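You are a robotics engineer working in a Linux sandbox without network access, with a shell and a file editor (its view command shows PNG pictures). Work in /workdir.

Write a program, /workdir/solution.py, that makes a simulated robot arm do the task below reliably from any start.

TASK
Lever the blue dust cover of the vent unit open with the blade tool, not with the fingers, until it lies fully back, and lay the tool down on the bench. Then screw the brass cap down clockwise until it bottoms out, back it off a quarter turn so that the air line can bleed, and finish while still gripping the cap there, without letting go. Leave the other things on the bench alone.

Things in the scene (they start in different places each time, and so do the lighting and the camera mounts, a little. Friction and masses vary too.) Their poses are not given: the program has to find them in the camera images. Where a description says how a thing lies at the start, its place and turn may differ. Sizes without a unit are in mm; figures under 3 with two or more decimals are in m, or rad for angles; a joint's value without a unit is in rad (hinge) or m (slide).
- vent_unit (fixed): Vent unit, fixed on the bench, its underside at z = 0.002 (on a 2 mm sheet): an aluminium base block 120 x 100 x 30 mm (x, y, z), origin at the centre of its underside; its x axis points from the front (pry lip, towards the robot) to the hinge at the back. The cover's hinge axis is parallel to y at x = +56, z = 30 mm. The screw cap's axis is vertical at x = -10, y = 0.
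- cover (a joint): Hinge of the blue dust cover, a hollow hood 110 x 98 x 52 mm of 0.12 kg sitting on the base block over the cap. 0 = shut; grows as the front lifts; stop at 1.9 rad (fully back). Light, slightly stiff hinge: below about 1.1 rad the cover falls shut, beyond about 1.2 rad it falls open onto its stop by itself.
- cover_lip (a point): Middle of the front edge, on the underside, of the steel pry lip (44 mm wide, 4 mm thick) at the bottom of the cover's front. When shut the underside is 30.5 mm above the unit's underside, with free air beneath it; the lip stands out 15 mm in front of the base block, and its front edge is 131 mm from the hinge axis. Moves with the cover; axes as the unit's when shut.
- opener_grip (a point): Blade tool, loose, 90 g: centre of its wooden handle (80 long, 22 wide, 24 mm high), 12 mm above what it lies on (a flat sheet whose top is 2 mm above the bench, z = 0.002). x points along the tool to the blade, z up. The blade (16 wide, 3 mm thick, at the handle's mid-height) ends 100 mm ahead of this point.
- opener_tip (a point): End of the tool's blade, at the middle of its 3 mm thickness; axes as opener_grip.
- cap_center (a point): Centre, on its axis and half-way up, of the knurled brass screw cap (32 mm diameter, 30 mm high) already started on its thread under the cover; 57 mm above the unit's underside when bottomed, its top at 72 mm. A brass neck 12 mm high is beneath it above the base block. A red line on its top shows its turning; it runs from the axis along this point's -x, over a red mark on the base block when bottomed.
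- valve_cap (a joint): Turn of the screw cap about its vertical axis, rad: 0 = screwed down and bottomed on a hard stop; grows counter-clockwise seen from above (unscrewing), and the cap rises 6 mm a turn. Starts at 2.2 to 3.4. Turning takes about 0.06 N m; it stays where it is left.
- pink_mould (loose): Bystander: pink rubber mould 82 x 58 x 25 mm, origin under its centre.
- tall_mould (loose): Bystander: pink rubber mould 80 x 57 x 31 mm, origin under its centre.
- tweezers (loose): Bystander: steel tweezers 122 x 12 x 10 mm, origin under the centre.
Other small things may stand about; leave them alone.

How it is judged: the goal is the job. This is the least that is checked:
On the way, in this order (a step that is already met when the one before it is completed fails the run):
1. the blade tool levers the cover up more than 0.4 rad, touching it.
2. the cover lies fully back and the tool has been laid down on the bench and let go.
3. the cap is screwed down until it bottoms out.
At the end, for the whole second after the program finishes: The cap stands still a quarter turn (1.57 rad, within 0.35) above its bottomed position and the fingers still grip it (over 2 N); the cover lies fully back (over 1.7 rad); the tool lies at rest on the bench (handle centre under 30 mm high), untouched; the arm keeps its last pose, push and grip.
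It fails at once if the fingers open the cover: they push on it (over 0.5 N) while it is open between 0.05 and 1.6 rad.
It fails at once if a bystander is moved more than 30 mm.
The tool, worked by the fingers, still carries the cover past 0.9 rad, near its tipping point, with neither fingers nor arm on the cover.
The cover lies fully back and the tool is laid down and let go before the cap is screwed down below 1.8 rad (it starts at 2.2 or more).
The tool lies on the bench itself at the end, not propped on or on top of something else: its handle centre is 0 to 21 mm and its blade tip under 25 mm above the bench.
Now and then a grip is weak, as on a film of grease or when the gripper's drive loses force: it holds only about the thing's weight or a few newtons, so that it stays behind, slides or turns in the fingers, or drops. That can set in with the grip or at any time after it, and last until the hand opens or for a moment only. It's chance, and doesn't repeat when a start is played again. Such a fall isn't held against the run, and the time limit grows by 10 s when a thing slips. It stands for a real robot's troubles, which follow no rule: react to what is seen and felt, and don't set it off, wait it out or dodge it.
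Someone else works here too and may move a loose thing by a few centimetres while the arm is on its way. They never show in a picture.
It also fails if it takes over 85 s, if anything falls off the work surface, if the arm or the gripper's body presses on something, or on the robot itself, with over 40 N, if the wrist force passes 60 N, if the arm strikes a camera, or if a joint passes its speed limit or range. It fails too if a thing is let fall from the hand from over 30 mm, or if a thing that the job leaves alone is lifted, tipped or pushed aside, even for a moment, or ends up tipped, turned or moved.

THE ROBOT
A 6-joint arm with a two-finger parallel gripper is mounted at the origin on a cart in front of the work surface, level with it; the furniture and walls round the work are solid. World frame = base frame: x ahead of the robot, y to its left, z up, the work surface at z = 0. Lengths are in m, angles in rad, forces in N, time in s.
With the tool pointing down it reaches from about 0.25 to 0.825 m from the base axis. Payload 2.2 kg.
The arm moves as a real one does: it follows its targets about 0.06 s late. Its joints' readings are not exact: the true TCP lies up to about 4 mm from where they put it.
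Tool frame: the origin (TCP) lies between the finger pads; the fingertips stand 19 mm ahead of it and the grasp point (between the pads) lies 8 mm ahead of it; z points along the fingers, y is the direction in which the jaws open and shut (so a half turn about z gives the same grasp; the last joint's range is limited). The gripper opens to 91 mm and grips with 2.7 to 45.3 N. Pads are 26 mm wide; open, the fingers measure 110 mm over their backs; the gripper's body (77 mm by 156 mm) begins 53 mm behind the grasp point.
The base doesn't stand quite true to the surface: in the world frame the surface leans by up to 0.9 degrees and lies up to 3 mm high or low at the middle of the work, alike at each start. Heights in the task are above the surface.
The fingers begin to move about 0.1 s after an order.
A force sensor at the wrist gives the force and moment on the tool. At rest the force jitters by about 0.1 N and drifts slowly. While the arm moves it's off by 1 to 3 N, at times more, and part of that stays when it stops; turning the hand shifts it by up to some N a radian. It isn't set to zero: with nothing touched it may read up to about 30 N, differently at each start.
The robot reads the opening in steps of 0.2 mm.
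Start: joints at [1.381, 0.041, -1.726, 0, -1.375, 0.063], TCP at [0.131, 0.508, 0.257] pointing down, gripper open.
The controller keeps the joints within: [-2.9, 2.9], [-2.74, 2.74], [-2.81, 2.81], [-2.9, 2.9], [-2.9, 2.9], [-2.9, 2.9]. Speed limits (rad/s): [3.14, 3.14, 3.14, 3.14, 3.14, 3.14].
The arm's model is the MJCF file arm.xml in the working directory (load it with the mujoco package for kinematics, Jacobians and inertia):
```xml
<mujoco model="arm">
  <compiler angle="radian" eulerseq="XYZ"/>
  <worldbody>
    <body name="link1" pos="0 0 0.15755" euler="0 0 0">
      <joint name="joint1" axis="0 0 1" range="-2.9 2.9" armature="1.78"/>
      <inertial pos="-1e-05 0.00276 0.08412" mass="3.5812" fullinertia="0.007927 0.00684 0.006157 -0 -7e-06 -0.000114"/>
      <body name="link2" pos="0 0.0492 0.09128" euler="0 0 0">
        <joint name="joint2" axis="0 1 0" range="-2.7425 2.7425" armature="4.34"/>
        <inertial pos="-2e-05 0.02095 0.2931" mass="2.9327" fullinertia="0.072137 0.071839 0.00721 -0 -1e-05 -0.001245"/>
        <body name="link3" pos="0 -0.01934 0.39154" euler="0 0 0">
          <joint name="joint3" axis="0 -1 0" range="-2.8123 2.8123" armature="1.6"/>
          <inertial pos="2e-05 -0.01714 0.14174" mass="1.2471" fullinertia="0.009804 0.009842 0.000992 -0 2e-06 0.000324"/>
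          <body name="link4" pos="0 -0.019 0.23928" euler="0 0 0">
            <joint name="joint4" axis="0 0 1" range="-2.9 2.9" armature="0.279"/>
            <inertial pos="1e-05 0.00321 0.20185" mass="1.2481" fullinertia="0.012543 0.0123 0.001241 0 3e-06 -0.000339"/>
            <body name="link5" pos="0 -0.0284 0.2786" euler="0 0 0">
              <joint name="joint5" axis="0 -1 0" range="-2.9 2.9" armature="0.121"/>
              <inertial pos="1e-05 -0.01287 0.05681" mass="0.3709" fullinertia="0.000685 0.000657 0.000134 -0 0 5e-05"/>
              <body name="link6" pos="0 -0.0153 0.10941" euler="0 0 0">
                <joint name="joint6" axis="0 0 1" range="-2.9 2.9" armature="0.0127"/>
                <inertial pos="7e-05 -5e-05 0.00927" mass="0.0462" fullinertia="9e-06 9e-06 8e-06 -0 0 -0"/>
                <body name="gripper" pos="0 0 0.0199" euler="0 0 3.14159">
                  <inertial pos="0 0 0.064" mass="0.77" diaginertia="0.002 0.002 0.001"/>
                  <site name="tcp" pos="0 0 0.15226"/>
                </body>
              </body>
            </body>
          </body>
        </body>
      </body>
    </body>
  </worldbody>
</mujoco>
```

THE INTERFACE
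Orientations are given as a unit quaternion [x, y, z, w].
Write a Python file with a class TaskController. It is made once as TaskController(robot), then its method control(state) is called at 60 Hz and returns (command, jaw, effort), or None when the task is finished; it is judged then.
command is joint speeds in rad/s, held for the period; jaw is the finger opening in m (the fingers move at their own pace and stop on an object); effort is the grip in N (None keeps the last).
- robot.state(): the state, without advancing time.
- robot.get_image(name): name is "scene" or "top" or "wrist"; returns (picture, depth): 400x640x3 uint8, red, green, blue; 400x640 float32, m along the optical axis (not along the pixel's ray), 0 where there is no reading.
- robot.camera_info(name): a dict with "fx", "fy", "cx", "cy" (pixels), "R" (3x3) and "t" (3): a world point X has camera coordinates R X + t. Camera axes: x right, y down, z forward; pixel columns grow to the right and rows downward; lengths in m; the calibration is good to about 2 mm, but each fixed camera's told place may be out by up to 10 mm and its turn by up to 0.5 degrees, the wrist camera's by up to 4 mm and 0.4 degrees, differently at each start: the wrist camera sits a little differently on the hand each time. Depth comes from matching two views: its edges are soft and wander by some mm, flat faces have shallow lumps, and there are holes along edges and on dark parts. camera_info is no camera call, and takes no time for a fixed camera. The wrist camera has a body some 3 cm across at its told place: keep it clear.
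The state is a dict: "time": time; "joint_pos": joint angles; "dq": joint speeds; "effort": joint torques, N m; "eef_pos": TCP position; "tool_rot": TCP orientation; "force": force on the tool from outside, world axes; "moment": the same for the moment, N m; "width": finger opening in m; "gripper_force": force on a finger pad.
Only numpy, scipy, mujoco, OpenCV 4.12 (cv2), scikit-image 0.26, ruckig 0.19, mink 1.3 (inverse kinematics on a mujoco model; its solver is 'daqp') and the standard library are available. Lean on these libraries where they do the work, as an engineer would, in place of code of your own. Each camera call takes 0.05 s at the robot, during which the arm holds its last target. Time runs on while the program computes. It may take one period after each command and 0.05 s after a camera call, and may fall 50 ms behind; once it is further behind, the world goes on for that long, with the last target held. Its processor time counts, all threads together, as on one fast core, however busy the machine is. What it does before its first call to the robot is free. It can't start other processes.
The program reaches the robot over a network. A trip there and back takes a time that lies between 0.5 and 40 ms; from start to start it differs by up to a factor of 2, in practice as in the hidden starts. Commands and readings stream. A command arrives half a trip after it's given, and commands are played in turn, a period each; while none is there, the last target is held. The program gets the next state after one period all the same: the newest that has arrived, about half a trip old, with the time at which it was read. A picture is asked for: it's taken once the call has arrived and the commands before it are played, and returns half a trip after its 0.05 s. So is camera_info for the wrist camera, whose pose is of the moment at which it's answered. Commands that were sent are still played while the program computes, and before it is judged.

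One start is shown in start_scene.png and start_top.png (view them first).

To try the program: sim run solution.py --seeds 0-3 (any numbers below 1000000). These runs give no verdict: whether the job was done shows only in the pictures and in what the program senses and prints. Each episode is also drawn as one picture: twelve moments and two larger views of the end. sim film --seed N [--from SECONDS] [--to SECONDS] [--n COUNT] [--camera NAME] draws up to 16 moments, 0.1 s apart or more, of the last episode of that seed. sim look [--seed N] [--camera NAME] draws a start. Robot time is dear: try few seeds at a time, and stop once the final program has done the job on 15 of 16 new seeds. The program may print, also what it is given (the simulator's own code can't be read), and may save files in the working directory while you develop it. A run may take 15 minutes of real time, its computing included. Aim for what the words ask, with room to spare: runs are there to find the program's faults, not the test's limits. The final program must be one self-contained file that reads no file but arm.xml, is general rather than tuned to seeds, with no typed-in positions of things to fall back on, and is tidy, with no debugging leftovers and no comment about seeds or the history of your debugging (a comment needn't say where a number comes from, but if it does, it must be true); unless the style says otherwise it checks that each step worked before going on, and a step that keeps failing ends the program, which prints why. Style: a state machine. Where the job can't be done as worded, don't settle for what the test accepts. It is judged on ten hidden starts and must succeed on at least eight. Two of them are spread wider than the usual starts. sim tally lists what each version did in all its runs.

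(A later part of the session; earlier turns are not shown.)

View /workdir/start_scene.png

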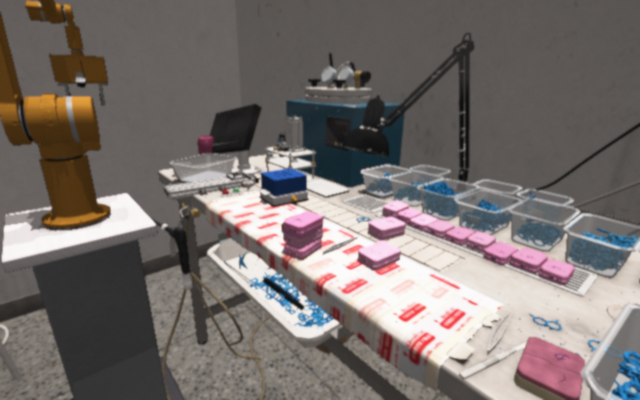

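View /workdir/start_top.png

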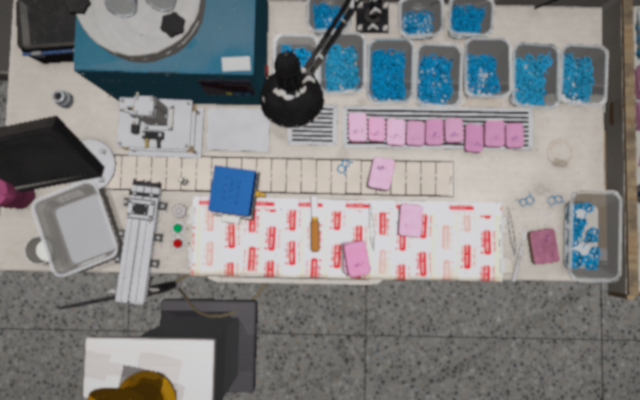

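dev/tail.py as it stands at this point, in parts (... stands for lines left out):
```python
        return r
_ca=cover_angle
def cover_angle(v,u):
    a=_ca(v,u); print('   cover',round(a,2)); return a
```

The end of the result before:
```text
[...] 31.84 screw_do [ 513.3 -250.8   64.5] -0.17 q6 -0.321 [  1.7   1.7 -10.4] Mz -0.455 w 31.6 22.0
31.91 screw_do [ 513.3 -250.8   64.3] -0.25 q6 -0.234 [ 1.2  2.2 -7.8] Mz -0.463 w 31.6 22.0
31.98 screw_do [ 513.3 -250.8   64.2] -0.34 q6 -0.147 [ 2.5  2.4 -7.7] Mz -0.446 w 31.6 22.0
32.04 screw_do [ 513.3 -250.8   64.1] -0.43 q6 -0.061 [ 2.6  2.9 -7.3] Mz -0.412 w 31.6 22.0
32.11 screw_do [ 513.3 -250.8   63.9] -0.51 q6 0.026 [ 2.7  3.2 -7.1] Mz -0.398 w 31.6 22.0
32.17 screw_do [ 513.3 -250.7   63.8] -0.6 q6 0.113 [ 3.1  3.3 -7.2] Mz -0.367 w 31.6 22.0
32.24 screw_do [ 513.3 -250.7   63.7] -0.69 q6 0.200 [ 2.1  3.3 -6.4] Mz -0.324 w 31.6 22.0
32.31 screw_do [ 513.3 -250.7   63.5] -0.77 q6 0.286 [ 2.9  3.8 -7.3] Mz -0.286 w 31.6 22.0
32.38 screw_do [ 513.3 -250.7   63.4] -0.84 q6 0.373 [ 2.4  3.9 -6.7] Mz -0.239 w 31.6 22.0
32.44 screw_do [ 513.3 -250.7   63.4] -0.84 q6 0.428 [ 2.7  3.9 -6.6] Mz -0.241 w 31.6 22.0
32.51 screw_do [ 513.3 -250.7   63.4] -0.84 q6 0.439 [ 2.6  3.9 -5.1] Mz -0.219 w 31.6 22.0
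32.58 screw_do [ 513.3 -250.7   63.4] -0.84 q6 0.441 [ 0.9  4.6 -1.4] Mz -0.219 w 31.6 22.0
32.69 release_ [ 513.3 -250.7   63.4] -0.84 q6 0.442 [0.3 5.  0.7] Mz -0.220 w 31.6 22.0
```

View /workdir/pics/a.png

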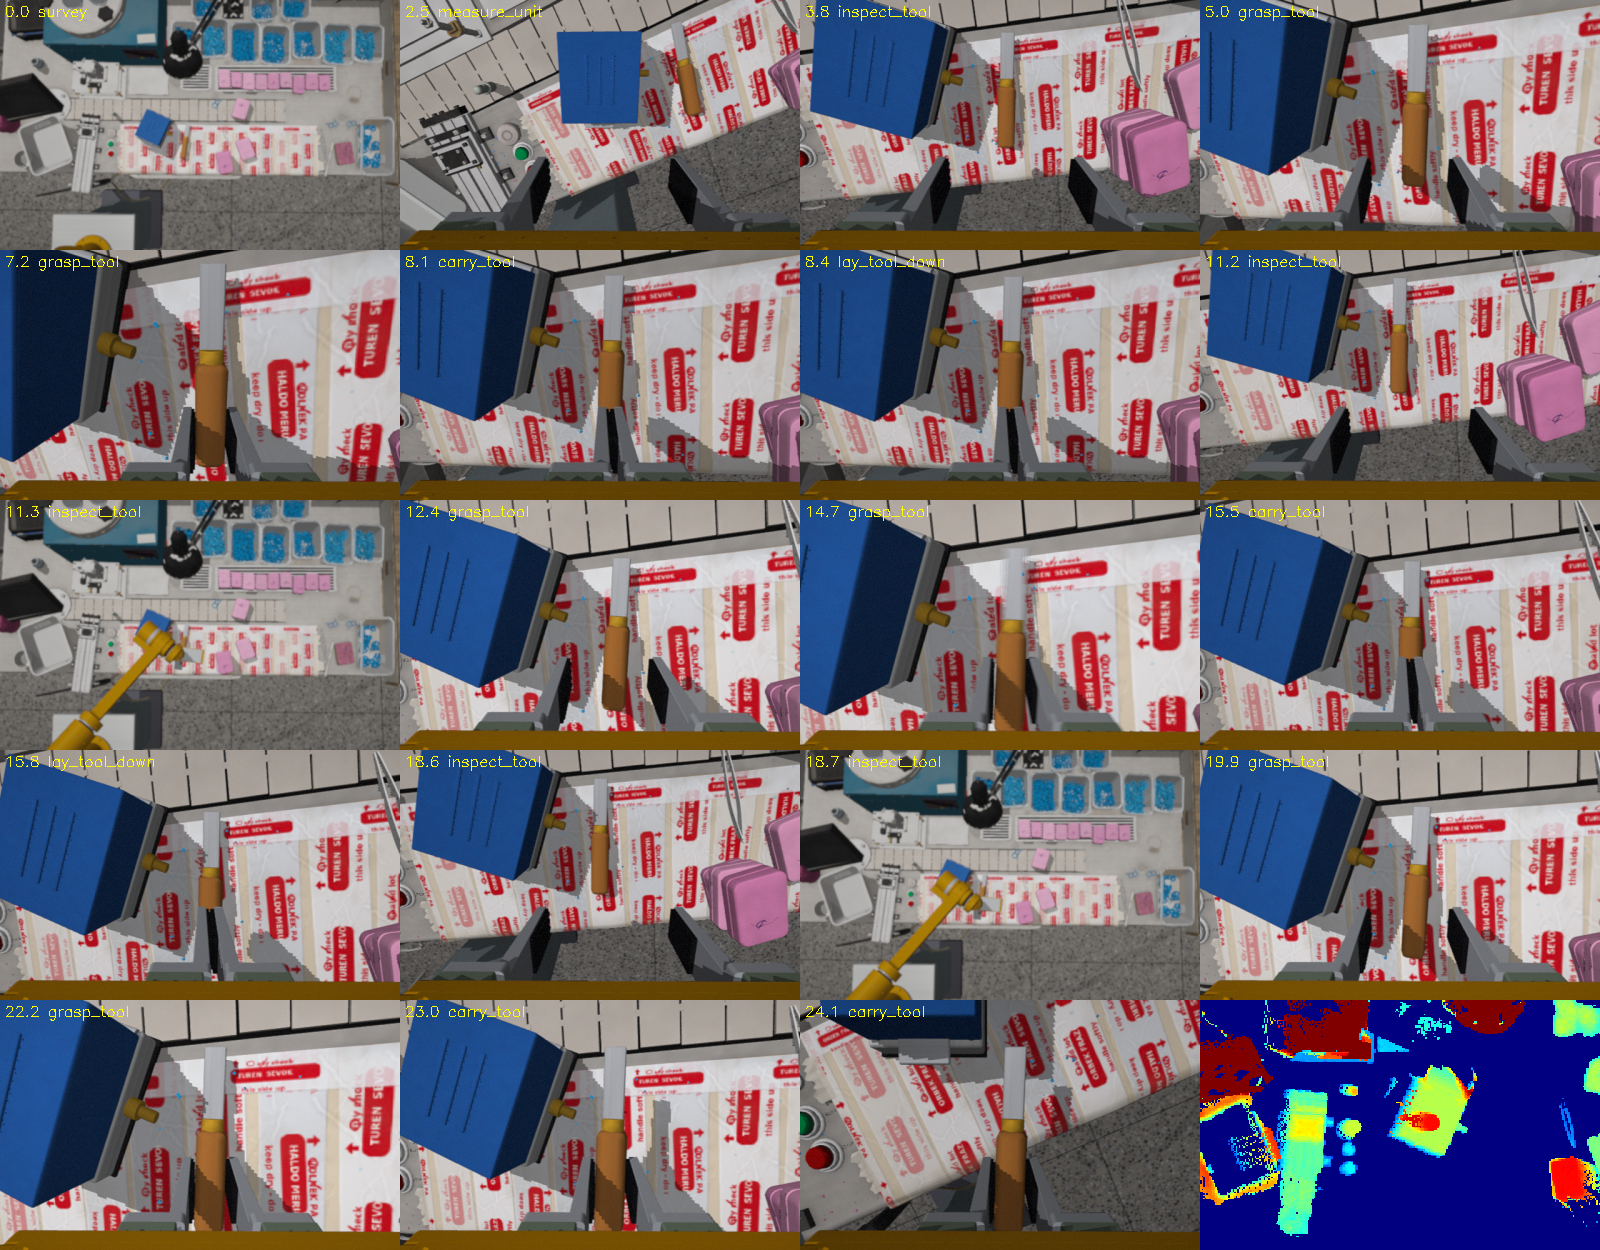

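```bash
cd /workdir; cat > dev/ed1.py <<'E'
import re
s=open('solution.py').read()
def rep(a,b,n=1):
    global s
    assert s.count(a)==n,(s.count(a),a); s=s.replace(a,b)
def between(a,b,new):
    global s
    i=s.index(a); j=s.index(b,i) if b else len(s); s=s[:i]+new+s[j:]
rep("MAX_FAILURES = 4 ","MAX_FAILURES = 5 ")
rep("LIP_EDGE = -0.075\n","LIP_REACH = 0.131           # from the hinge to the lip's front edge\nLIP_EDGE = HINGE[0] - LIP_REACH\n")
rep("TIP = np.array([0.100, 0.0, 0.0])","BLADE_TOP = 0.0015\nTIP = np.array([0.100, 0.0, 0.0])")
rep("BOTTOM_TORQUE = 0.17        # rise in torque that tells of the hard stop","BOTTOM_TORQUE = 0.16        # rise in torque within 0.2 s that tells of the hard stop")
rep("CAP_TOLERANCE = 0.12\n","CAP_TOLERANCE = 0.12\nWEAK_GRIP = 0.5             # share of the ordered grip below which it has given way\nWOOD_HUE = 18.5             # wood is redder than this, brass yellower\n")
rep('        self.focal = info["fx"]\n','')
rep('"""How far the cover is open: the least angle about the hinge at which blue is seen."""','"""How far the cover is open: the least angle about the hinge at which blue is seen, or None."""')
rep('''        raise StepFailed("the cover is not in view")
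    turn =''','''        return None
    turn =''')
rep('def find_tool(view, near, radius):','def find_tool(view, near, radius, least_length=0.035):')
rep("if len(surface) < 150:","if len(surface) < 150 or np.median(hue[blob]) > WOOD_HUE:")
rep("if 0.035 < front - rear < 0.105 and np.std((outline - centre) @ side) < 0.009:","if least_length < front - rear < 0.105 and np.std((outline - centre) @ side) < 0.008:")
rep("""        top = morph(self._highest(points, height) > -0.02, cv2.MORPH_CLOSE, 7)
        self.to_edge = self._distance(top & within_reach(self._centres()))
""","""        bench = morph(self._highest(points, height) > -0.02, cv2.MORPH_CLOSE, 7)
        self.to_edge = self._distance(bench) - self._distance(~bench)
""")
between("    def _centres(self)","    def _cells","")
rep("        self.effort = TOOL_GRIP\n","        self.effort = TOOL_GRIP\n        self.watching = False   # whether a motion is to stop when the grip gives way\n")
between("    def follow(self","    def move(self",'''    def grips_firmly(self):
        return self.state["gripper_force"] > WEAK_GRIP * self.effort

    def follow(self, poses, limit):
        """Follow the poses. On meeting the force limit, give way and return False."""
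        rest = self.wrench[:3].copy()
        for i, pose in enumerate(poses):
            if np.linalg.norm(self.wrench[:3] - rest) > limit:
                # Retrace the last moments, by which the target has run ahead of the arm.
                for earlier in poses[:i][:-12:-1]:
                    yield self.step(earlier)
                yield from self.wait(0.15)
                return False
            if self.watching and not self.grips_firmly():
                yield from self.brake(poses[i:])
                raise StepFailed("the grip has given way")
            yield self.step(pose)
            rest += 0.01 * (self.wrench[:3] - rest)     # the sensor's offset wanders
        return True

    def brake(self, ahead):
        """Come to rest along the poses that were to follow."""
        path = np.array([self.pose, *ahead[:6]])
        for progress in np.cumsum(np.linspace(0.9, 0.1, 9)):
            yield self.step(np.array([np.interp(progress, range(len(path)), column) for column in path.T]))

''')
rep('''                raise StepFailed("the hand binds on the cap")
''','''                raise StepFailed("the hand binds on the cap")
            if self.watching and not self.grips_firmly():
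                raise StepFailed("the grip has given way")
''')
between("# ---------------------------------------------------------------- the job",None,'''# ---------------------------------------------------------------- the job

class TaskController:
    # Each state, and the one that follows when it fails.
    STATES = {
        "survey": "survey",
        "measure_unit": "measure_unit",
        "inspect_tool": "search_tool",
        "search_tool": "search_tool",
        "grasp_tool": "release_tool",
        "carry_tool": "lay_tool_down",
        "lever_cover": "back_out",
        "back_out": "lay_tool_down",
        "lay_tool_down": "lay_tool_down",
        "release_tool": "release_tool",
        "check_cover": "inspect_tool",
        "measure_cap": "measure_cap",
        "grip_cap": "release_cap",
        "screw_down": "release_cap",
        "back_off": "release_cap",
        "release_cap": "release_cap",
    }

    def __init__(self, robot):
        self.robot = robot
        self.arm = Arm()
        self.machine = self.run()
        self.overview = None        # first top view
        self.top_shift = 0.0        # brings the top camera into line with the wrist camera
        self.map = None
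        self.unit = None
        self.tool = None            # where the tool lies, or is thought to
        self.home = None            # where it was first picked up
        self.grip = None            # tool frame in the hand frame
        self.grip_seen = None       # the same, as the camera saw it on gripping
        self.opening = JAW_OPEN     # of the jaws, about the handle
        self.levered = False        # the cover may be open
        self.cap = None             # centre of its top
        self.cap_turn = None        # as last seen, counted from the stop once that is felt
        self.cap_stop = None        # the turn that the camera sees at the stop
        self.free_force = None      # the sensor's reading just before the cap is gripped

    def control(self, state):
        self.arm.sense(state)
        command = next(self.machine, None)
        return None if command is None else (command, self.arm.jaw, self.arm.effort)

    def run(self):
        name, failures = "survey", Counter()
        while name != "done":
            self.say(name)
            try:
                name = yield from getattr(self, name)()
            except StepFailed as reason:
                self.say(f"{name} failed: {reason}")
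                self.arm.watching = False
                failures[name] += 1
                if failures[name] >= MAX_FAILURES:
                    self.say(f"giving up: {name} failed {MAX_FAILURES} times")
                    return
                name = self.STATES[name]
        self.say("done")

    def say(self, text):
        print(f"{self.arm.state['time']:5.1f} s  {text}")

    def look(self, camera="wrist", settle=0.3):
        yield from self.arm.wait(settle)
        picture, depth = self.robot.get_image(camera)
        info = self.robot.camera_info(camera)
        yield from self.arm.wait(DT)
        return View(picture, depth, info, self.top_shift if camera == "top" else 0.0, self.arm.measured)

    def travel(self, hand):
        """Take the empty hand to a place above the bench, rising first if it is low."""
        z = min(hand[2, 3], 0.14)
        if self.arm.pose[2] < z - 0.02:
            yield from self.arm.move(at_height(self.arm.target, z))
        yield from self.arm.move(hand, speed=0.5)

    # ---- finding things

    def survey(self):
        self.overview = yield from self.look("top", settle=0)
        self.unit = find_unit(self.overview, tolerance=0.02)
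        self.tool = spot_tool(self.overview)
        return "measure_unit"

    def measure_unit(self):
        rough = self.unit
        yield from self.travel(at_height(rough @ frame((-0.05, 0, 0)), 0.21))
        view = yield from self.look(settle=0.4)
        plane = bench_plane(view)
        self.unit = find_unit(view, tolerance=0.006)
        self.top_shift = self.unit[:3, 3] - rough[:3, 3]
        self.overview.points += self.top_shift
        self.tool = frame(self.top_shift) @ self.tool
        self.map = BenchMap(self.overview, plane)
        self.map.update(view)
        return "inspect_tool"

    def search_tool(self):
        """Move out of the top camera's way and spot the tool afresh."""
        self.arm.jaw = JAW_OPEN
        yield from self.travel(at_height(self.unit @ frame((-0.06, 0.10, 0)), 0.24))
        self.tool = spot_tool((yield from self.look("top")))
        return "inspect_tool"

    def inspect_tool(self):
        """See from above how the tool lies and what stands round it."""
        self.arm.jaw = JAW_OPEN
        outward = azimuth(self.tool[:3, 3])
        yaw = outward + np.clip(wrap(angles(self.tool)[0] - outward), -2.0, 2.0)
        yield from self.travel(frame(self.tool[:3, 3], yaw) @ frame((-0.015, 0, 0.13)))
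        view = yield from self.look()
        tool = find_tool(view, self.tool[:3, 3], 0.18, least_length=0.07)
        if tool is None:
            raise StepFailed("the tool is not where it was expected")
        self.map.update(view)
        self.map.erase(tool)
        self.tool = frame(tool[:3, 3], angles(tool)[0]) if self.lies_flat(tool) else tool
        laid_down = self.lies_flat(tool) and self.map.edge_margin(tool[:3, 3]) > 0.01
        return "check_cover" if self.levered and laid_down else "grasp_tool"

    def lies_flat(self, tool):
        height = height_over(self.map.plane, tool[:3, 3])
        return abs(angles(tool)[1]) < 0.07 and height < HANDLE_HALF_HEIGHT + 0.005

    # ---- handling the tool

    def plan_grasp(self):
        """The hand in the tool's frame, and the jaw opening, for the plainest grasp with room."""
        options = []
        upright = -np.clip(angles(self.tool)[1], -0.5, 0.5)
        for along, pitch, roll, opening in product((0.010, 0.022, -0.005), (0, 0.2, 0.35, -0.2),
                                                   (0, 0.2, -0.2, 0.35, -0.35), (0.048, 0.036)):
            # A tilted hand is held higher, so that its lowest fingertip keeps off the bench.
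            rise = 0.004 + max(0.0, 0.013 * abs(pitch) + (opening / 2 + 0.005) * abs(roll) - 0.005)
            grasp = frame((along, 0, rise), 0, upright + pitch, roll)
            room = self.map.clearance(apply(self.tool @ grasp, hand_outline(opening)))
            cost = 0.15 * abs(along - 0.010) + 0.010 * abs(pitch) + 0.020 * abs(roll) + 0.1 * (0.048 - opening)
            if room > 0:
                options.append((min(room, 0.012) - cost, grasp, opening))
            if room >= 0.012 and cost == 0:
                break
        if not options:
            raise StepFailed("there is no room for the hand at the tool")
        return max(options, key=lambda option: option[0])[1:]

    def grasp_tool(self):
        arm = self.arm
        grasp, self.opening = self.plan_grasp()
        goal = self.tool @ grasp
        arm.jaw, arm.effort = self.opening + 0.01, TOOL_GRIP
        if np.linalg.norm(arm.to_pose(goal)[3:] - arm.pose[3:]) > 0.6:
            yield from arm.move(at_height(goal, arm.pose[2]))
        yield from arm.move(raised(goal, 0.04), speed=0.2)

        view = yield from self.look()
        tool = find_tool(view, self.tool[:3, 3], 0.10)
        if (tool is None or np.linalg.norm(apply(tool, TIP / 2) - apply(self.tool, TIP / 2)) > 0.006
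                or abs(wrap(angles(tool)[0] - angles(self.tool)[0])) > 0.1):
            raise StepFailed("the tool has been moved")
        self.map.update(view)
        self.map.erase(tool)
        if self.map.clearance(apply(goal, hand_outline(self.opening))) == 0:
            raise StepFailed("something is in the hand's way")

        yield from arm.set_jaw(self.opening)
        reached = ((yield from arm.approach(raised(goal, 0.008), speed=0.06))
                   and (yield from arm.approach(goal, speed=0.02)))
        if not reached and arm.pose[2] > goal[2, 3] + 0.007:
            raise StepFailed("the fingers came down on something")
        yield from arm.set_jaw(0.0)
        self.grip_seen = self.tool_in_hand((yield from self.look(settle=0.1)))
        if self.grip_seen is None or abs(arm.state["width"] - HANDLE_WIDTH) > 0.005:
            raise StepFailed("the fingers did not close on the handle")
        if not arm.grips_firmly():
            raise StepFailed("the grip is weak")
        arm.watching = True
        self.tool = frame((arm.measured @ self.grip_seen)[:3, 3], *angles(self.tool))
        self.grip = inv(arm.measured) @ self.tool
        if self.home is None:
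            self.home = self.tool
        flat = self.lies_flat(self.tool)
        if self.blade_in_unit(self.grip):
            yield from arm.move(raised(arm.target, 0.004), speed=0.05)
            yield from self.withdraw(self.grip)
        return "carry_tool" if flat and not self.levered else "lay_tool_down"

    def tool_in_hand(self, view):
        """The tool frame in the hand as the camera sees it, or None."""
        tool = find_tool(view, view.hand[:3, 3], 0.075) if self.holds_something() else None
        return None if tool is None else inv(view.hand) @ tool

    def holds_something(self):
        return self.arm.state["width"] > 0.002

    def check_hold(self):
        """Make sure the tool sits in the hand as it was gripped; returns the view."""
        view = yield from self.look(settle=0.2)
        seen = self.tool_in_hand(view)
        if seen is None:
            raise StepFailed("the tool is not seen in the fingers")
        slip = np.linalg.norm(apply(seen, TIP) - apply(self.grip_seen, TIP))
        if slip > SLIP_LIMIT:
            raise StepFailed(f"the tool has slipped by {1000 * slip:.0f} mm at its tip")
        return view

    def present_grip(self, view):
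        """The tool frame in the hand, slipped or not; None if the fingers are empty."""
        if not self.holds_something():
            return None
        seen = self.tool_in_hand(view)
        if seen is None:        # held but out of sight: reckon with it hanging by its handle
            return frame(pitch=1.4) @ self.grip
        return seen @ inv(self.grip_seen) @ self.grip

    def hand_for_tip(self, x, y, z, yaw=0.0):
        """The hand frame that puts the blade's tip at a place in the unit's frame."""
        return self.unit @ frame((x, y, z), yaw) @ frame(-TIP) @ inv(self.grip)

    def tip_in_unit_frame(self, hand, grip):
        return apply(inv(self.unit) @ hand @ grip, TIP)

    def plan_route(self, goal, grip):
        """Hand frames from here to above the goal: clear, low, and away from the bench's edge."""
        start = self.arm.target
        outline = np.vstack([hand_outline(HANDLE_WIDTH), apply(grip, TOOL_OUTLINE)])
        hang = start[2, 3] - apply(start, outline)[:, 2].min()
        side = np.sign(max((self.tip_in_unit_frame(hand, grip)[1] for hand in (start, goal)), key=abs))
        corners = [self.hand_for_tip(x, side * y, 0, side * yaw)
                   for x, y, yaw in product((-0.070, -0.085), (0.055, 0.075), (0.0, 0.3))]
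        margin = min(0.04, self.map.edge_margin(goal[:3, 3]))

        def cost(option):
            height, via = option
            return 0.3 * height + sum(0.003 + max(0, margin - self.map.edge_margin(hand[:3, 3])) for hand in via)

        for height, via in sorted(product((0.04, 0.06, 0.10, 0.14), [[]] + [[c] for c in corners]), key=cost):
            z = self.map.surface(goal[:3, 3]) + height + hang
            route = [at_height(start, max(z, start[2, 3]))] + [at_height(hand, z) for hand in via + [goal]]
            poses = np.vstack([np.linspace(self.arm.to_pose(a), self.arm.to_pose(b), 25)[1:]
                               for a, b in zip(route, route[1:])])
            turns = Rotation.from_euler("ZYX", poses[:, 3:]).as_matrix()
            swept = outline @ turns.transpose(0, 2, 1) + poses[:, None, :3]
            if self.map.clearance(swept.reshape(-1, 3)) > 0.008:
                return route
        raise StepFailed("there is no clear way for the tool")

    def carry_tool(self):
        goal = self.hand_for_tip(LIP_EDGE - STANDOFF, 0, INSERT_HEIGHT)
        lift, *route = self.plan_route(goal, self.grip)
        yield from self.arm.move(lift, speed=0.15)
        yield from self.check_hold()
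        for hand in route:
            yield from self.arm.move(hand, speed=0.25)
        yield from self.check_hold()
        yield from self.arm.move(goal, speed=0.1)
        return "lever_cover"

    def lever_cover(self):
        """Slide the blade under the lip, then take its tip round the hinge."""
        arm = self.arm

        def hand_at(turn):
            return self.hand_for_tip(HINGE[0] - LEVER_RADIUS * np.cos(turn), 0,
                                     HINGE[2] + LEVER_RADIUS * np.sin(turn) - BLADE_TOP)

        turn = np.arcsin((INSERT_HEIGHT + BLADE_TOP - HINGE[2]) / LEVER_RADIUS)
        yield from arm.wait(0.15)
        if not (yield from arm.approach(hand_at(turn), speed=0.03)):
            raise StepFailed("the blade did not go under the lip")
        for stop in LEVER_STOPS:
            self.levered = stop > 0.9
            if not (yield from arm.follow(arm.curve(hand_at, turn, stop, rate=0.6), 2 * TOUCH_FORCE)):
                raise StepFailed("the cover resists")
            turn = stop
            if stop == LEVER_STOPS[-1]:
                view, least = (yield from self.look("top", settle=0.5)), COVER_BACK
            else:
                view, least = (yield from self.check_hold()), stop - 0.15
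            angle = cover_angle(view, self.unit)
            if angle is not None and angle < least:     # if it is hidden now, check_cover will tell
                raise StepFailed(f"the cover stands at only {angle:.2f} rad")
        return "lay_tool_down"

    def blade_in_unit(self, grip):
        x, y, _ = self.tip_in_unit_frame(self.arm.target, grip)
        return LIP_EDGE - 0.003 < x < HINGE[0] and abs(y) < COVER_SIZE[1] / 2 + 0.008

    def withdraw(self, grip):
        """Draw the blade straight back until it is outside the lip's sweep."""
        x, _, z = self.tip_in_unit_frame(self.arm.target, grip) - HINGE
        sweep = np.sqrt(max(0.0, (LIP_REACH + STANDOFF) ** 2 - max(z, 0.0) ** 2))
        back = max(0.0, x + sweep)
        yield from self.arm.move(frame(-back * self.unit[:3, 0]) @ self.arm.target, speed=0.08)

    def back_out(self):
        grip = self.present_grip((yield from self.look(settle=0.2)))
        if grip is not None and self.blade_in_unit(grip):
            yield from self.withdraw(grip)
        return "lay_tool_down"

    def room_to_lay(self, rest):
        """Least gap between tool or hand and other things or the bench's edge, with the tool laid there."""
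        footprint = apply(rest, TOOL_OUTLINE * (1, 1, 0) - (0, 0, HANDLE_HALF_HEIGHT))
        hand = apply(rest @ inv(self.grip), hand_outline(self.opening))
        return min(self.map.clearance(np.vstack([footprint, hand])), self.map.edge_margin(footprint) - 0.015)

    def plan_rest(self):
        """A bare place for the tool, with room for the hand, near to where it was found."""
        best_score, best = -np.inf, None
        shifts = np.arange(-0.09, 0.091, 0.015)
        for dx, dy in sorted(product(shifts, shifts), key=np.linalg.norm):
            cost = 0.1 * np.hypot(dx, dy)
            if 0.025 - cost <= best_score:
                break
            place = self.home[:3, 3] + (dx, dy, 0)
            place[2] = self.map.surface(place) + HANDLE_HALF_HEIGHT
            for yaw in (angles(self.home)[0], angles(self.unit)[0]):
                rest = frame(place, yaw)
                room = self.room_to_lay(rest)
                if room > 0.005 and min(room, 0.025) - cost > best_score:
                    best_score, best = min(room, 0.025) - cost, rest
        if best is None:
            raise StepFailed("there is no bare place for the tool")
        return best

    def lay_tool_down(self):
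        arm = self.arm
        grip = self.present_grip((yield from self.look(settle=0.2)))
        if grip is not None:
            rest = self.plan_rest()
            goal = rest @ inv(self.grip)
            for hand in self.plan_route(goal, grip):
                yield from arm.move(hand, speed=0.25)
            view = yield from self.look(settle=0.2)
            grip = self.present_grip(view)
        if grip is None:
            self.say("the tool has dropped")
            self.tool = frame((*arm.pose[:2], self.home[2, 3]), arm.pose[3])
            return "release_tool"
        self.map.update(view, view.hand @ grip)
        if self.room_to_lay(rest) <= 0:
            raise StepFailed("something lies where the tool was to go")

        arm.watching = False
        along, _, up = (inv(rest) @ goal @ grip)[:3, 0]
        droop = min(np.arctan2(-up, along), 1.4)
        if droop > 0.1:
            # The tool has turned in the fingers: stand it on its tip and pivot it flat.
            length = np.linalg.norm(apply(grip, TIP))

            def hand_at(slope):
                shift = (length * (1 - np.cos(slope)), 0, length * np.sin(slope) + 0.006)
                return frame(rest[:3, :3] @ shift) @ goal

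            yield from arm.move(hand_at(droop), speed=0.1)
            yield from arm.follow(arm.curve(hand_at, droop, 0.0, rate=0.6), CRASH_FORCE)
        else:
            sunk = rest[2, 3] - HANDLE_HALF_HEIGHT - apply(goal @ grip, TOOL_OUTLINE)[:, 2].min()
            yield from arm.move(raised(goal, 0.006 + max(sunk, 0.0)), speed=0.12)
        yield from arm.wait(0.15)
        if (yield from arm.approach(raised(goal, -0.015), speed=0.012)):
            raise StepFailed("the bench was not felt under the tool")
        self.tool = rest
        return "release_tool"

    def release_tool(self):
        self.arm.watching = False
        yield from self.arm.set_jaw(self.opening)
        clear = max(self.arm.pose[2], self.tool[2, 3] + 0.115)
        yield from self.arm.move(at_height(self.arm.target, clear), speed=0.25)
        return "inspect_tool"

    def check_cover(self):
        self.levered = False
        yield from self.travel(self.unit @ frame((-0.04, 0, 0.185)))
        angle = cover_angle((yield from self.look()), self.unit)
        if angle is None or angle < COVER_BACK:
            raise StepFailed("the cover does not lie back")
        return "measure_cap"

    # ---- setting the cap

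    def hand_at_cap(self, wrist, height):
        """The hand frame on the cap's axis, turned from the outward direction, above the cap's top."""
        return frame(self.cap + (0, 0, height), azimuth(self.cap) + wrist)

    def read_cap(self, settle=0.25):
        """Note the cap's turn; returns the centre of its top."""
        centre, turn = find_cap((yield from self.look(settle=settle)), self.unit)
        self.cap_turn = turn - (self.cap_stop or 0.0)
        return centre

    def measure_cap(self):
        """See the cap from two turns of the wrist, which cancels the camera's offset on the hand."""
        arm = self.arm
        self.cap = apply(self.unit, (CAP_AXIS, 0, CAP_TOP))
        arm.jaw = CAP_JAW + 0.015
        sights = []
        for wrist in (0.0, 1.9):
            yield from arm.move(self.hand_at_cap(wrist, 0.035))
            sights.append(((yield from self.read_cap(settle=0.4)), arm.measured))
        (first, hand1), (second, hand2) = sights
        offset = np.linalg.solve((hand1 - hand2)[:2, :2], (first - second)[:2])
        if np.linalg.norm(offset) > 0.01:
            raise StepFailed("the two sights of the cap disagree")
        self.cap = np.array([*(second[:2] - hand2[:2, :2] @ offset), second[2]])
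        return "grip_cap"

    def grip_cap(self):
        """Grip at a turn of the wrist that leaves it the range for all that is still to do."""
        arm = self.arm
        wrist = np.clip(self.cap_turn if self.cap_stop is None else self.cap_turn - BLEED_ANGLE, -1.9, 1.9)
        arm.jaw, arm.effort = CAP_JAW, CAP_GRIP
        yield from arm.move(self.hand_at_cap(wrist, 0.02))
        yield from arm.wait(0.1)
        if not (yield from arm.approach(self.hand_at_cap(wrist, -0.007), speed=0.05)):
            raise StepFailed("the fingers came down on something")
        yield from arm.wait(0.3)
        self.free_force = arm.wrench[:3].copy()
        arm.jaw = 0.0
        yield from arm.comply([arm.pose] * 50, self.free_force)
        self.check_cap_grip()
        arm.watching = True
        return "screw_down" if self.cap_stop is None else "back_off"

    def check_cap_grip(self):
        if abs(self.arm.state["width"] - 2 * CAP_RADIUS) > 0.004 or not self.arm.grips_firmly():
            raise StepFailed("the fingers have no firm grip on the cap")

    def turn_cap(self, turn, rate, stop=lambda: False):
        """Turn the hand along the thread; True if stop() cut that short."""
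        goal = self.arm.pose + np.array([0, 0, CAP_RISE, 1, 0, 0]) * turn
        return (yield from self.arm.comply(self.arm.line(goal, turn=rate), self.free_force, stop))

    def screw_down(self):
        """Run the cap down to near its stop by sight, then feel for the stop."""
        if self.cap_turn > 0.3:
            yield from self.turn_cap(0.2 - self.cap_turn, rate=1.0)
            yield from self.read_cap()
            if self.cap_turn > 0.45:
                raise StepFailed("the cap has not kept up with the fingers")
        torques = deque(maxlen=12)      # a short window, as the sensor's offset shifts with the wrist

        def bottomed():
            torques.append(self.arm.wrench[5])
            return torques[-1] - torques[0] > BOTTOM_TORQUE

        felt = yield from self.turn_cap(-max(self.cap_turn, 0.0) - 0.3, rate=0.25, stop=bottomed)
        yield from self.read_cap()
        if not felt or abs(self.cap_turn) > CAP_TOLERANCE:
            raise StepFailed("the cap has not been both felt and seen to bottom out")
        self.cap_stop, self.cap_turn = self.cap_turn, 0.0
        return "back_off"

    def back_off(self):
        yield from self.turn_cap(BLEED_ANGLE - self.cap_turn, rate=0.8)
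        yield from self.read_cap(settle=0.4)
        if abs(self.cap_turn - BLEED_ANGLE) > CAP_TOLERANCE:
            raise StepFailed("the cap has not kept up with the fingers")
        self.check_cap_grip()
        self.say(f"the cap stands {self.cap_turn:.2f} rad above its stop")
        return "done"

    def release_cap(self):
        """Let go and rise, to take a fresh grip."""
        yield from self.arm.set_jaw(CAP_JAW)
        yield from self.arm.move(at_height(self.arm.target, self.cap[2] + 0.02), speed=0.1)
        yield from self.read_cap()
        return "grip_cap"
''')
rep("from collections import Counter","from collections import Counter, deque")
open('solution.py','w').write(s)
E
python dev/ed1.py; sed -i "s/print('   cover',round(a,2))/print('   cover',a and round(a,2))/" dev/tail.py
cat >> dev/tail.py <<'E'
_pr=_TC.plan_route
def _plan_route(s,g,gr):
    r=_pr(s,g,gr); print('   route',[(h[:3,3].round(3).tolist(),round(float(s.map.edge_margin(h[:3,3])),3)) for h in r]); return r
_TC.plan_route=_plan_route
E
cat > dev/t3.py <<'E'
import sys,pickle,glob; sys.path.insert(0,'.')
from solution import *
for f in glob.glob('data/r*.pkl'):
  d=pickle.load(open(f,'rb')); o=[];c=[];b=[]
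  for s in d['shots']:
    if s['cam']!='wrist': continue
    v=View(*s['img'],s['info'],hand=s['hand'])
    if s['name'] in('carry_tool','lever_cover','lay_tool_down','grasp_tool'):
        m=v.coloured(WOOD_OR_BRASS)&v.valid&(np.linalg.norm(v.points-s['hand'][:3,3],axis=2)<.06)&(apply(inv(v.hand),v.points)[...,2]<.03)
        if m.sum()>500: o.append((np.median(v.hsv[m],0)))
    if 'cap' in s['name'] or s['name'] in('screw_down','back_off'):
        m=v.coloured(WOOD_OR_BRASS)&v.valid&(np.linalg.norm(v.points-apply(s['unit'],(-.01,0,.07)),axis=2)<.02); c.append(np.median(v.hsv[m],0))
    if s['name']=='measure_unit': b=np.median(v.hsv[v.coloured(BLUE)],0)
  if o and c: print(f,'wood',np.min(o,0),np.max(o,0),'brass',np.min(c,0),np.max(c,0),'blue',b)
E
python dev/t3.py; bash dev/run.sh 11-14
```

```text
data/r0384.pkl wood [ 15. 181.  64.] [ 15. 185.  79.] brass [ 20. 194.  89.] [ 21. 202. 154.] blue [108. 206. 118.]
data/r3314.pkl wood [ 14. 186.  63.] [ 14. 190.  71.] brass [ 21. 206.  92.] [ 21. 210. 105.] blue [106. 207. 132.]
data/r2435.pkl wood [ 14. 153.  63.] [ 14. 168.  86.] brass [ 21. 147.  81.] [ 21. 169.  95.] blue [109. 184. 136.]
data/r7797.pkl wood [ 14. 179.  77.] [ 15. 185. 142.] brass [ 21. 198. 102.] [ 21. 203. 149.] blue [108. 202. 136.]
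data/r3992.pkl wood [ 14. 177.  72.] [ 14. 181.  86.] brass [ 20. 189. 107.] [ 20. 195. 125.] blue [107. 209. 152.]
seed 11: ran (39.38 s, 0.27 s of it while the program computed)
  peaks (forces smoothed over 0.04 s; joint_speed as a share of its limit): {'wrist_N': 20.7, 'joint_speed': 0.55}
  printed:
      0.0 s  survey
      0.1 s  measure_unit
      2.6 s  inspect_tool
      3.9 s  grasp_tool
       unit [ 0.483 -0.235 -0.003] -0.41 tool [ 0.4037 -0.3522  0.0087] [-0.12  0.    0.  ] grasp [0.01  0.    0.005] [0.  0.  0.2] 0.048 room 0.011
       in hand tip [90.2 -2.5 -6. ] [-0.009  0.003 -0.199] 0.0237 40.0
      7.5 s  carry_tool
       route [([0.414, -0.353, 0.117], 0.108), ([0.323, -0.164, 0.117], 0.016)]
       in hand tip [90.3 -2.6 -6. ] [-0.01   0.003 -0.198] 0.0237 39.7
       in hand tip [90.3 -2.6 -5.9] [-0.008  0.004 -0.198] 0.0237 39.7
     11.3 s  lever_cover
       in hand tip [90.2 -2.1 -6.1] [-0.004  0.005 -0.199] 0.0237 39.7
       cover 0.3
       in hand tip [90.2 -2.1 -6. ] [-0.004  0.003 -0.199] 0.0237 39.7
       cover 0.65
       in hand tip [90.2 -2.6 -5.9] [-0.009  0.002 -0.199] 0.0237 39.7
       cover 0.99
       cover 1.99
     17.6 s  lay_tool_down
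       in hand tip [90.2 -2.3 -5.9] [-0.006  0.002 -0.199] 0.0237 39.7
       route [([0.438, -0.215, 0.153], 0.133), ([0.398, -0.357, 0.056], 0.093)]
       in hand tip [90.2 -2.5 -6. ] [-0.009  0.003 -0.199] 0.0237 39.7
     21.0 s  release_tool
     22.4 s  inspect_tool
     23.4 s  check_cover
       cover 1.91
     24.6 s  measure_cap
       cap [-9.  -0.3 74.9] 3.335 F 
       cap [-5.9  0.9 75. ] 3.336 F 
     27.9 s  grip_cap
     30.2 s  screw_down
       cap [-8.6  0.9 71.9] 0.19 F [-1.8  4.4  4.5]
       cap [-9.1  1.5 71.7] -0.01 F [-2.4  4.5  5. ]
     35.3 s  back_off
       cap [-8.1  0.8 73.2] 1.54 F [  5.3  -5.4 -13.7]
     38.0 s  the cap stands 1.54 rad above its stop
     38.0 s  done
    id 7797
seed 12: ran (39.15 s, 0.12 s of it while the program computed)
  peaks (forces smoothed over 0.04 s; joint_speed as a share of its limit): {'wrist_N': 18.27, 'joint_speed': 0.53}
  printed:
      0.0 s  survey
      0.1 s  measure_unit
      2.5 s  inspect_tool
      4.0 s  grasp_tool
       unit [ 0.492 -0.183 -0.   ] -0.3 tool [ 0.4132 -0.3765  0.0111] [-0.21  0.    0.  ] grasp [0.01  0.    0.004] [0. 0. 0.] 0.048 room 0.025
       in hand tip [89.8 -0.4 -4.7] [-0.002  0.004  0.001] 0.0219 42.0
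      7.5 s  carry_tool
       route [([0.423, -0.379, 0.057], 0.109), ([0.32, -0.159, 0.057], 0.003), ([0.325, -0.13, 0.057], 0.006)]
       in hand tip [89.8 -0.8 -4.6] [-0.006  0.004  0.001] 0.0219 42.0
       in hand tip [89.9 -0.2 -4.7] [0.001 0.005 0.001] 0.0219 42.0
     11.0 s  lever_cover
       in hand tip [89.8 -0.3 -4.6] [-0.     0.004  0.001] 0.0219 42.0
       cover 0.31
       in hand tip [89.8 -0.4 -4.6] [-0.001  0.003  0.001] 0.0219 42.0
       cover 0.65
       in hand tip [89.8 -0.3 -4.5] [0.    0.002 0.001] 0.0219 42.0
       cover 0.99
       cover 1.97
     17.4 s  lay_tool_down
       in hand tip [89.8 -0.6 -4.6] [-0.004  0.004  0.001] 0.0219 42.0
       route [([0.445, -0.168, 0.154], 0.13), ([0.423, -0.379, 0.055], 0.112)]
       in hand tip [89.8 -0.8 -4.8] [-0.006  0.005  0.001] 0.0219 42.0
     20.8 s  release_tool
     22.2 s  inspect_tool
     23.1 s  check_cover
       cover 1.91
     24.5 s  measure_cap
       cap [-9.6 -1.2 75.2] 3.287 F 
       cap [-13.6   1.7  75.4] 3.288 F 
     27.8 s  grip_cap
     30.1 s  screw_down
       cap [-10.9  -4.9  72.3] 0.204 F [ 2.6  6.4 -4.9]
       cap [-12.   -5.8  72.1] 0.0 F [ 3.3  6.5 -1.7]
     35.1 s  back_off
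       cap [-8.6  0.1 73.5] 1.552 F [ 1.9 -5.9 -8.5]
     37.8 s  the cap stands 1.55 rad above its stop
     37.8 s  done
    id 3992
seed 13: ran (38.78 s, 0.17 s of it while the program computed)
  peaks (forces smoothed over 0.04 s; joint_speed as a share of its limit): {'wrist_N': 19.4, 'joint_speed': 0.53}; upsets: ['opener was moved 32 mm at 1.8 s']
  printed:
      0.0 s  survey
      0.1 s  measure_unit
      2.7 s  inspect_tool
      3.9 s  grasp_tool
       unit [ 0.524 -0.256 -0.   ] -0.24 tool [ 0.4255 -0.386   0.0109] [-0.27  0.    0.  ] grasp [0.01  0.    0.004] [0. 0. 0.] 0.048 room 0.021
       in hand tip [89.3 -2.5 -5. ] [0.002 0.002 0.001] 0.0219 42.0
      7.4 s  carry_tool
       route [([0.435, -0.389, 0.077], 0.128), ([0.352, -0.288, 0.077], 0.046), ([0.356, -0.212, 0.077], 0.04)]
       in hand tip [89.3 -2.5 -5.1] [0.002 0.002 0.002] 0.0219 42.0
       in hand tip [89.3 -2.5 -5. ] [0.002 0.001 0.002] 0.0219 42.0
     10.9 s  lever_cover
       in hand tip [89.3 -2.1 -5. ] [0.007 0.002 0.002] 0.0219 42.0
       cover 0.3
       in hand tip [89.3 -2.4 -5.1] [0.003 0.003 0.002] 0.0219 42.0
       cover 0.65
       in hand tip [89.3 -2.4 -5.1] [0.004 0.003 0.002] 0.0219 42.0
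       cover 0.99
       cover 2.0
     17.2 s  lay_tool_down
       in hand tip [89.3 -2.6 -5. ] [0.002 0.002 0.001] 0.0219 42.0
       route [([0.478, -0.242, 0.154], 0.055), ([0.435, -0.389, 0.056], 0.128)]
       in hand tip [89.2 -2.4 -5.2] [0.003 0.004 0.001] 0.0219 42.0
     20.6 s  release_tool
     22.0 s  inspect_tool
     22.8 s  check_cover
       cover 1.91
     24.1 s  measure_cap
       cap [-10.3  -0.4  74.6] 3.305 F 
       cap [-9.6  5.  74.9] 3.304 F 
     27.4 s  grip_cap
     29.7 s  screw_down
       cap [-12.8  -1.   71.9] 0.195 F [-3.7  1.3  2.5]
       cap [-14.   -0.3  71.7] -0.001 F [-4.2  1.5  1.5]
     34.7 s  back_off
       cap [-9.1  0.2 73.2] 1.54 F [ 4.8 -2.3 -9.4]
     37.4 s  the cap stands 1.54 rad above its stop
     37.4 s  done
    id 2435
seed 14: ran (37.88 s, 0.12 s of it while the program computed)
  peaks (forces smoothed over 0.04 s; joint_speed as a share of its limit): {'wrist_N': 21.16, 'joint_speed': 0.53}
  printed:
      0.0 s  survey
      0.1 s  measure_unit
      2.6 s  inspect_tool
      4.0 s  grasp_tool
       unit [ 0.501 -0.195 -0.002] -0.01 tool [ 0.413  -0.3627  0.0088] [0.09 0.   0.  ] grasp [0.01  0.    0.004] [0. 0. 0.] 0.048 room 0.034
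       in hand tip [90.3 -1.2 -4.1] [0.004 0.002 0.001] 0.0219 42.0
      7.4 s  carry_tool
       route [([0.423, -0.362, 0.054], 0.112), ([0.325, -0.247, 0.054], 0.015), ([0.326, -0.192, 0.054], 0.012)]
       in hand tip [90.4 -1.2 -4. ] [0.004 0.    0.002] 0.0219 42.0
       in hand tip [90.1 -1.5 -4. ] [0.    0.001 0.002] 0.0219 42.0
     10.5 s  lever_cover
       in hand tip [90.1 -1.5 -3.8] [ 0.    -0.001  0.002] 0.0219 42.0
       cover 0.31
       in hand tip [90.  -1.3 -3.9] [ 0.003 -0.001  0.003] 0.0219 42.0
       cover 0.65
       in hand tip [90.  -1.8 -3.8] [-0.002 -0.001  0.002] 0.0219 42.0
       cover 0.99
       cover 1.95
     16.9 s  lay_tool_down
       in hand tip [90.  -1.6 -3.8] [ 0.    -0.001  0.001] 0.0219 42.0
       route [([0.452, -0.193, 0.151], 0.139), ([0.423, -0.362, 0.052], 0.115)]
       in hand tip [90.1 -1.3 -3.7] [ 0.002 -0.002  0.001] 0.0219 42.0
     20.1 s  release_tool
     21.6 s  inspect_tool
     22.4 s  check_cover
       cover 1.91
     23.7 s  measure_cap
       cap [-9.6 -0.3 75.1] 2.765 F 
       cap [-8.6  0.4 74.9] 2.777 F 
     27.0 s  grip_cap
     29.3 s  screw_down
       cap [-10.1  -1.6  72.5] 0.201 F [0.4 0.9 1.8]
       cap [-10.1  -0.6  72.3] 0.052 F [1.1 1.3 5.1]
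     33.8 s  back_off
       cap [-8.9  0.2 73.8] 1.502 F [ 5.9 -4.  -1.4]
     36.5 s  the cap stands 1.50 rad above its stop
     36.5 s  done
    id 6436
seed 11 drawn, picture: /workdir/pics/film_17_11.png
seed 12 drawn, picture: /workdir/pics/film_17_12.png
seed 13 drawn, picture: /workdir/pics/film_17_13.png
seed 14 drawn, picture: /workdir/pics/film_17_14.png
4 run
```

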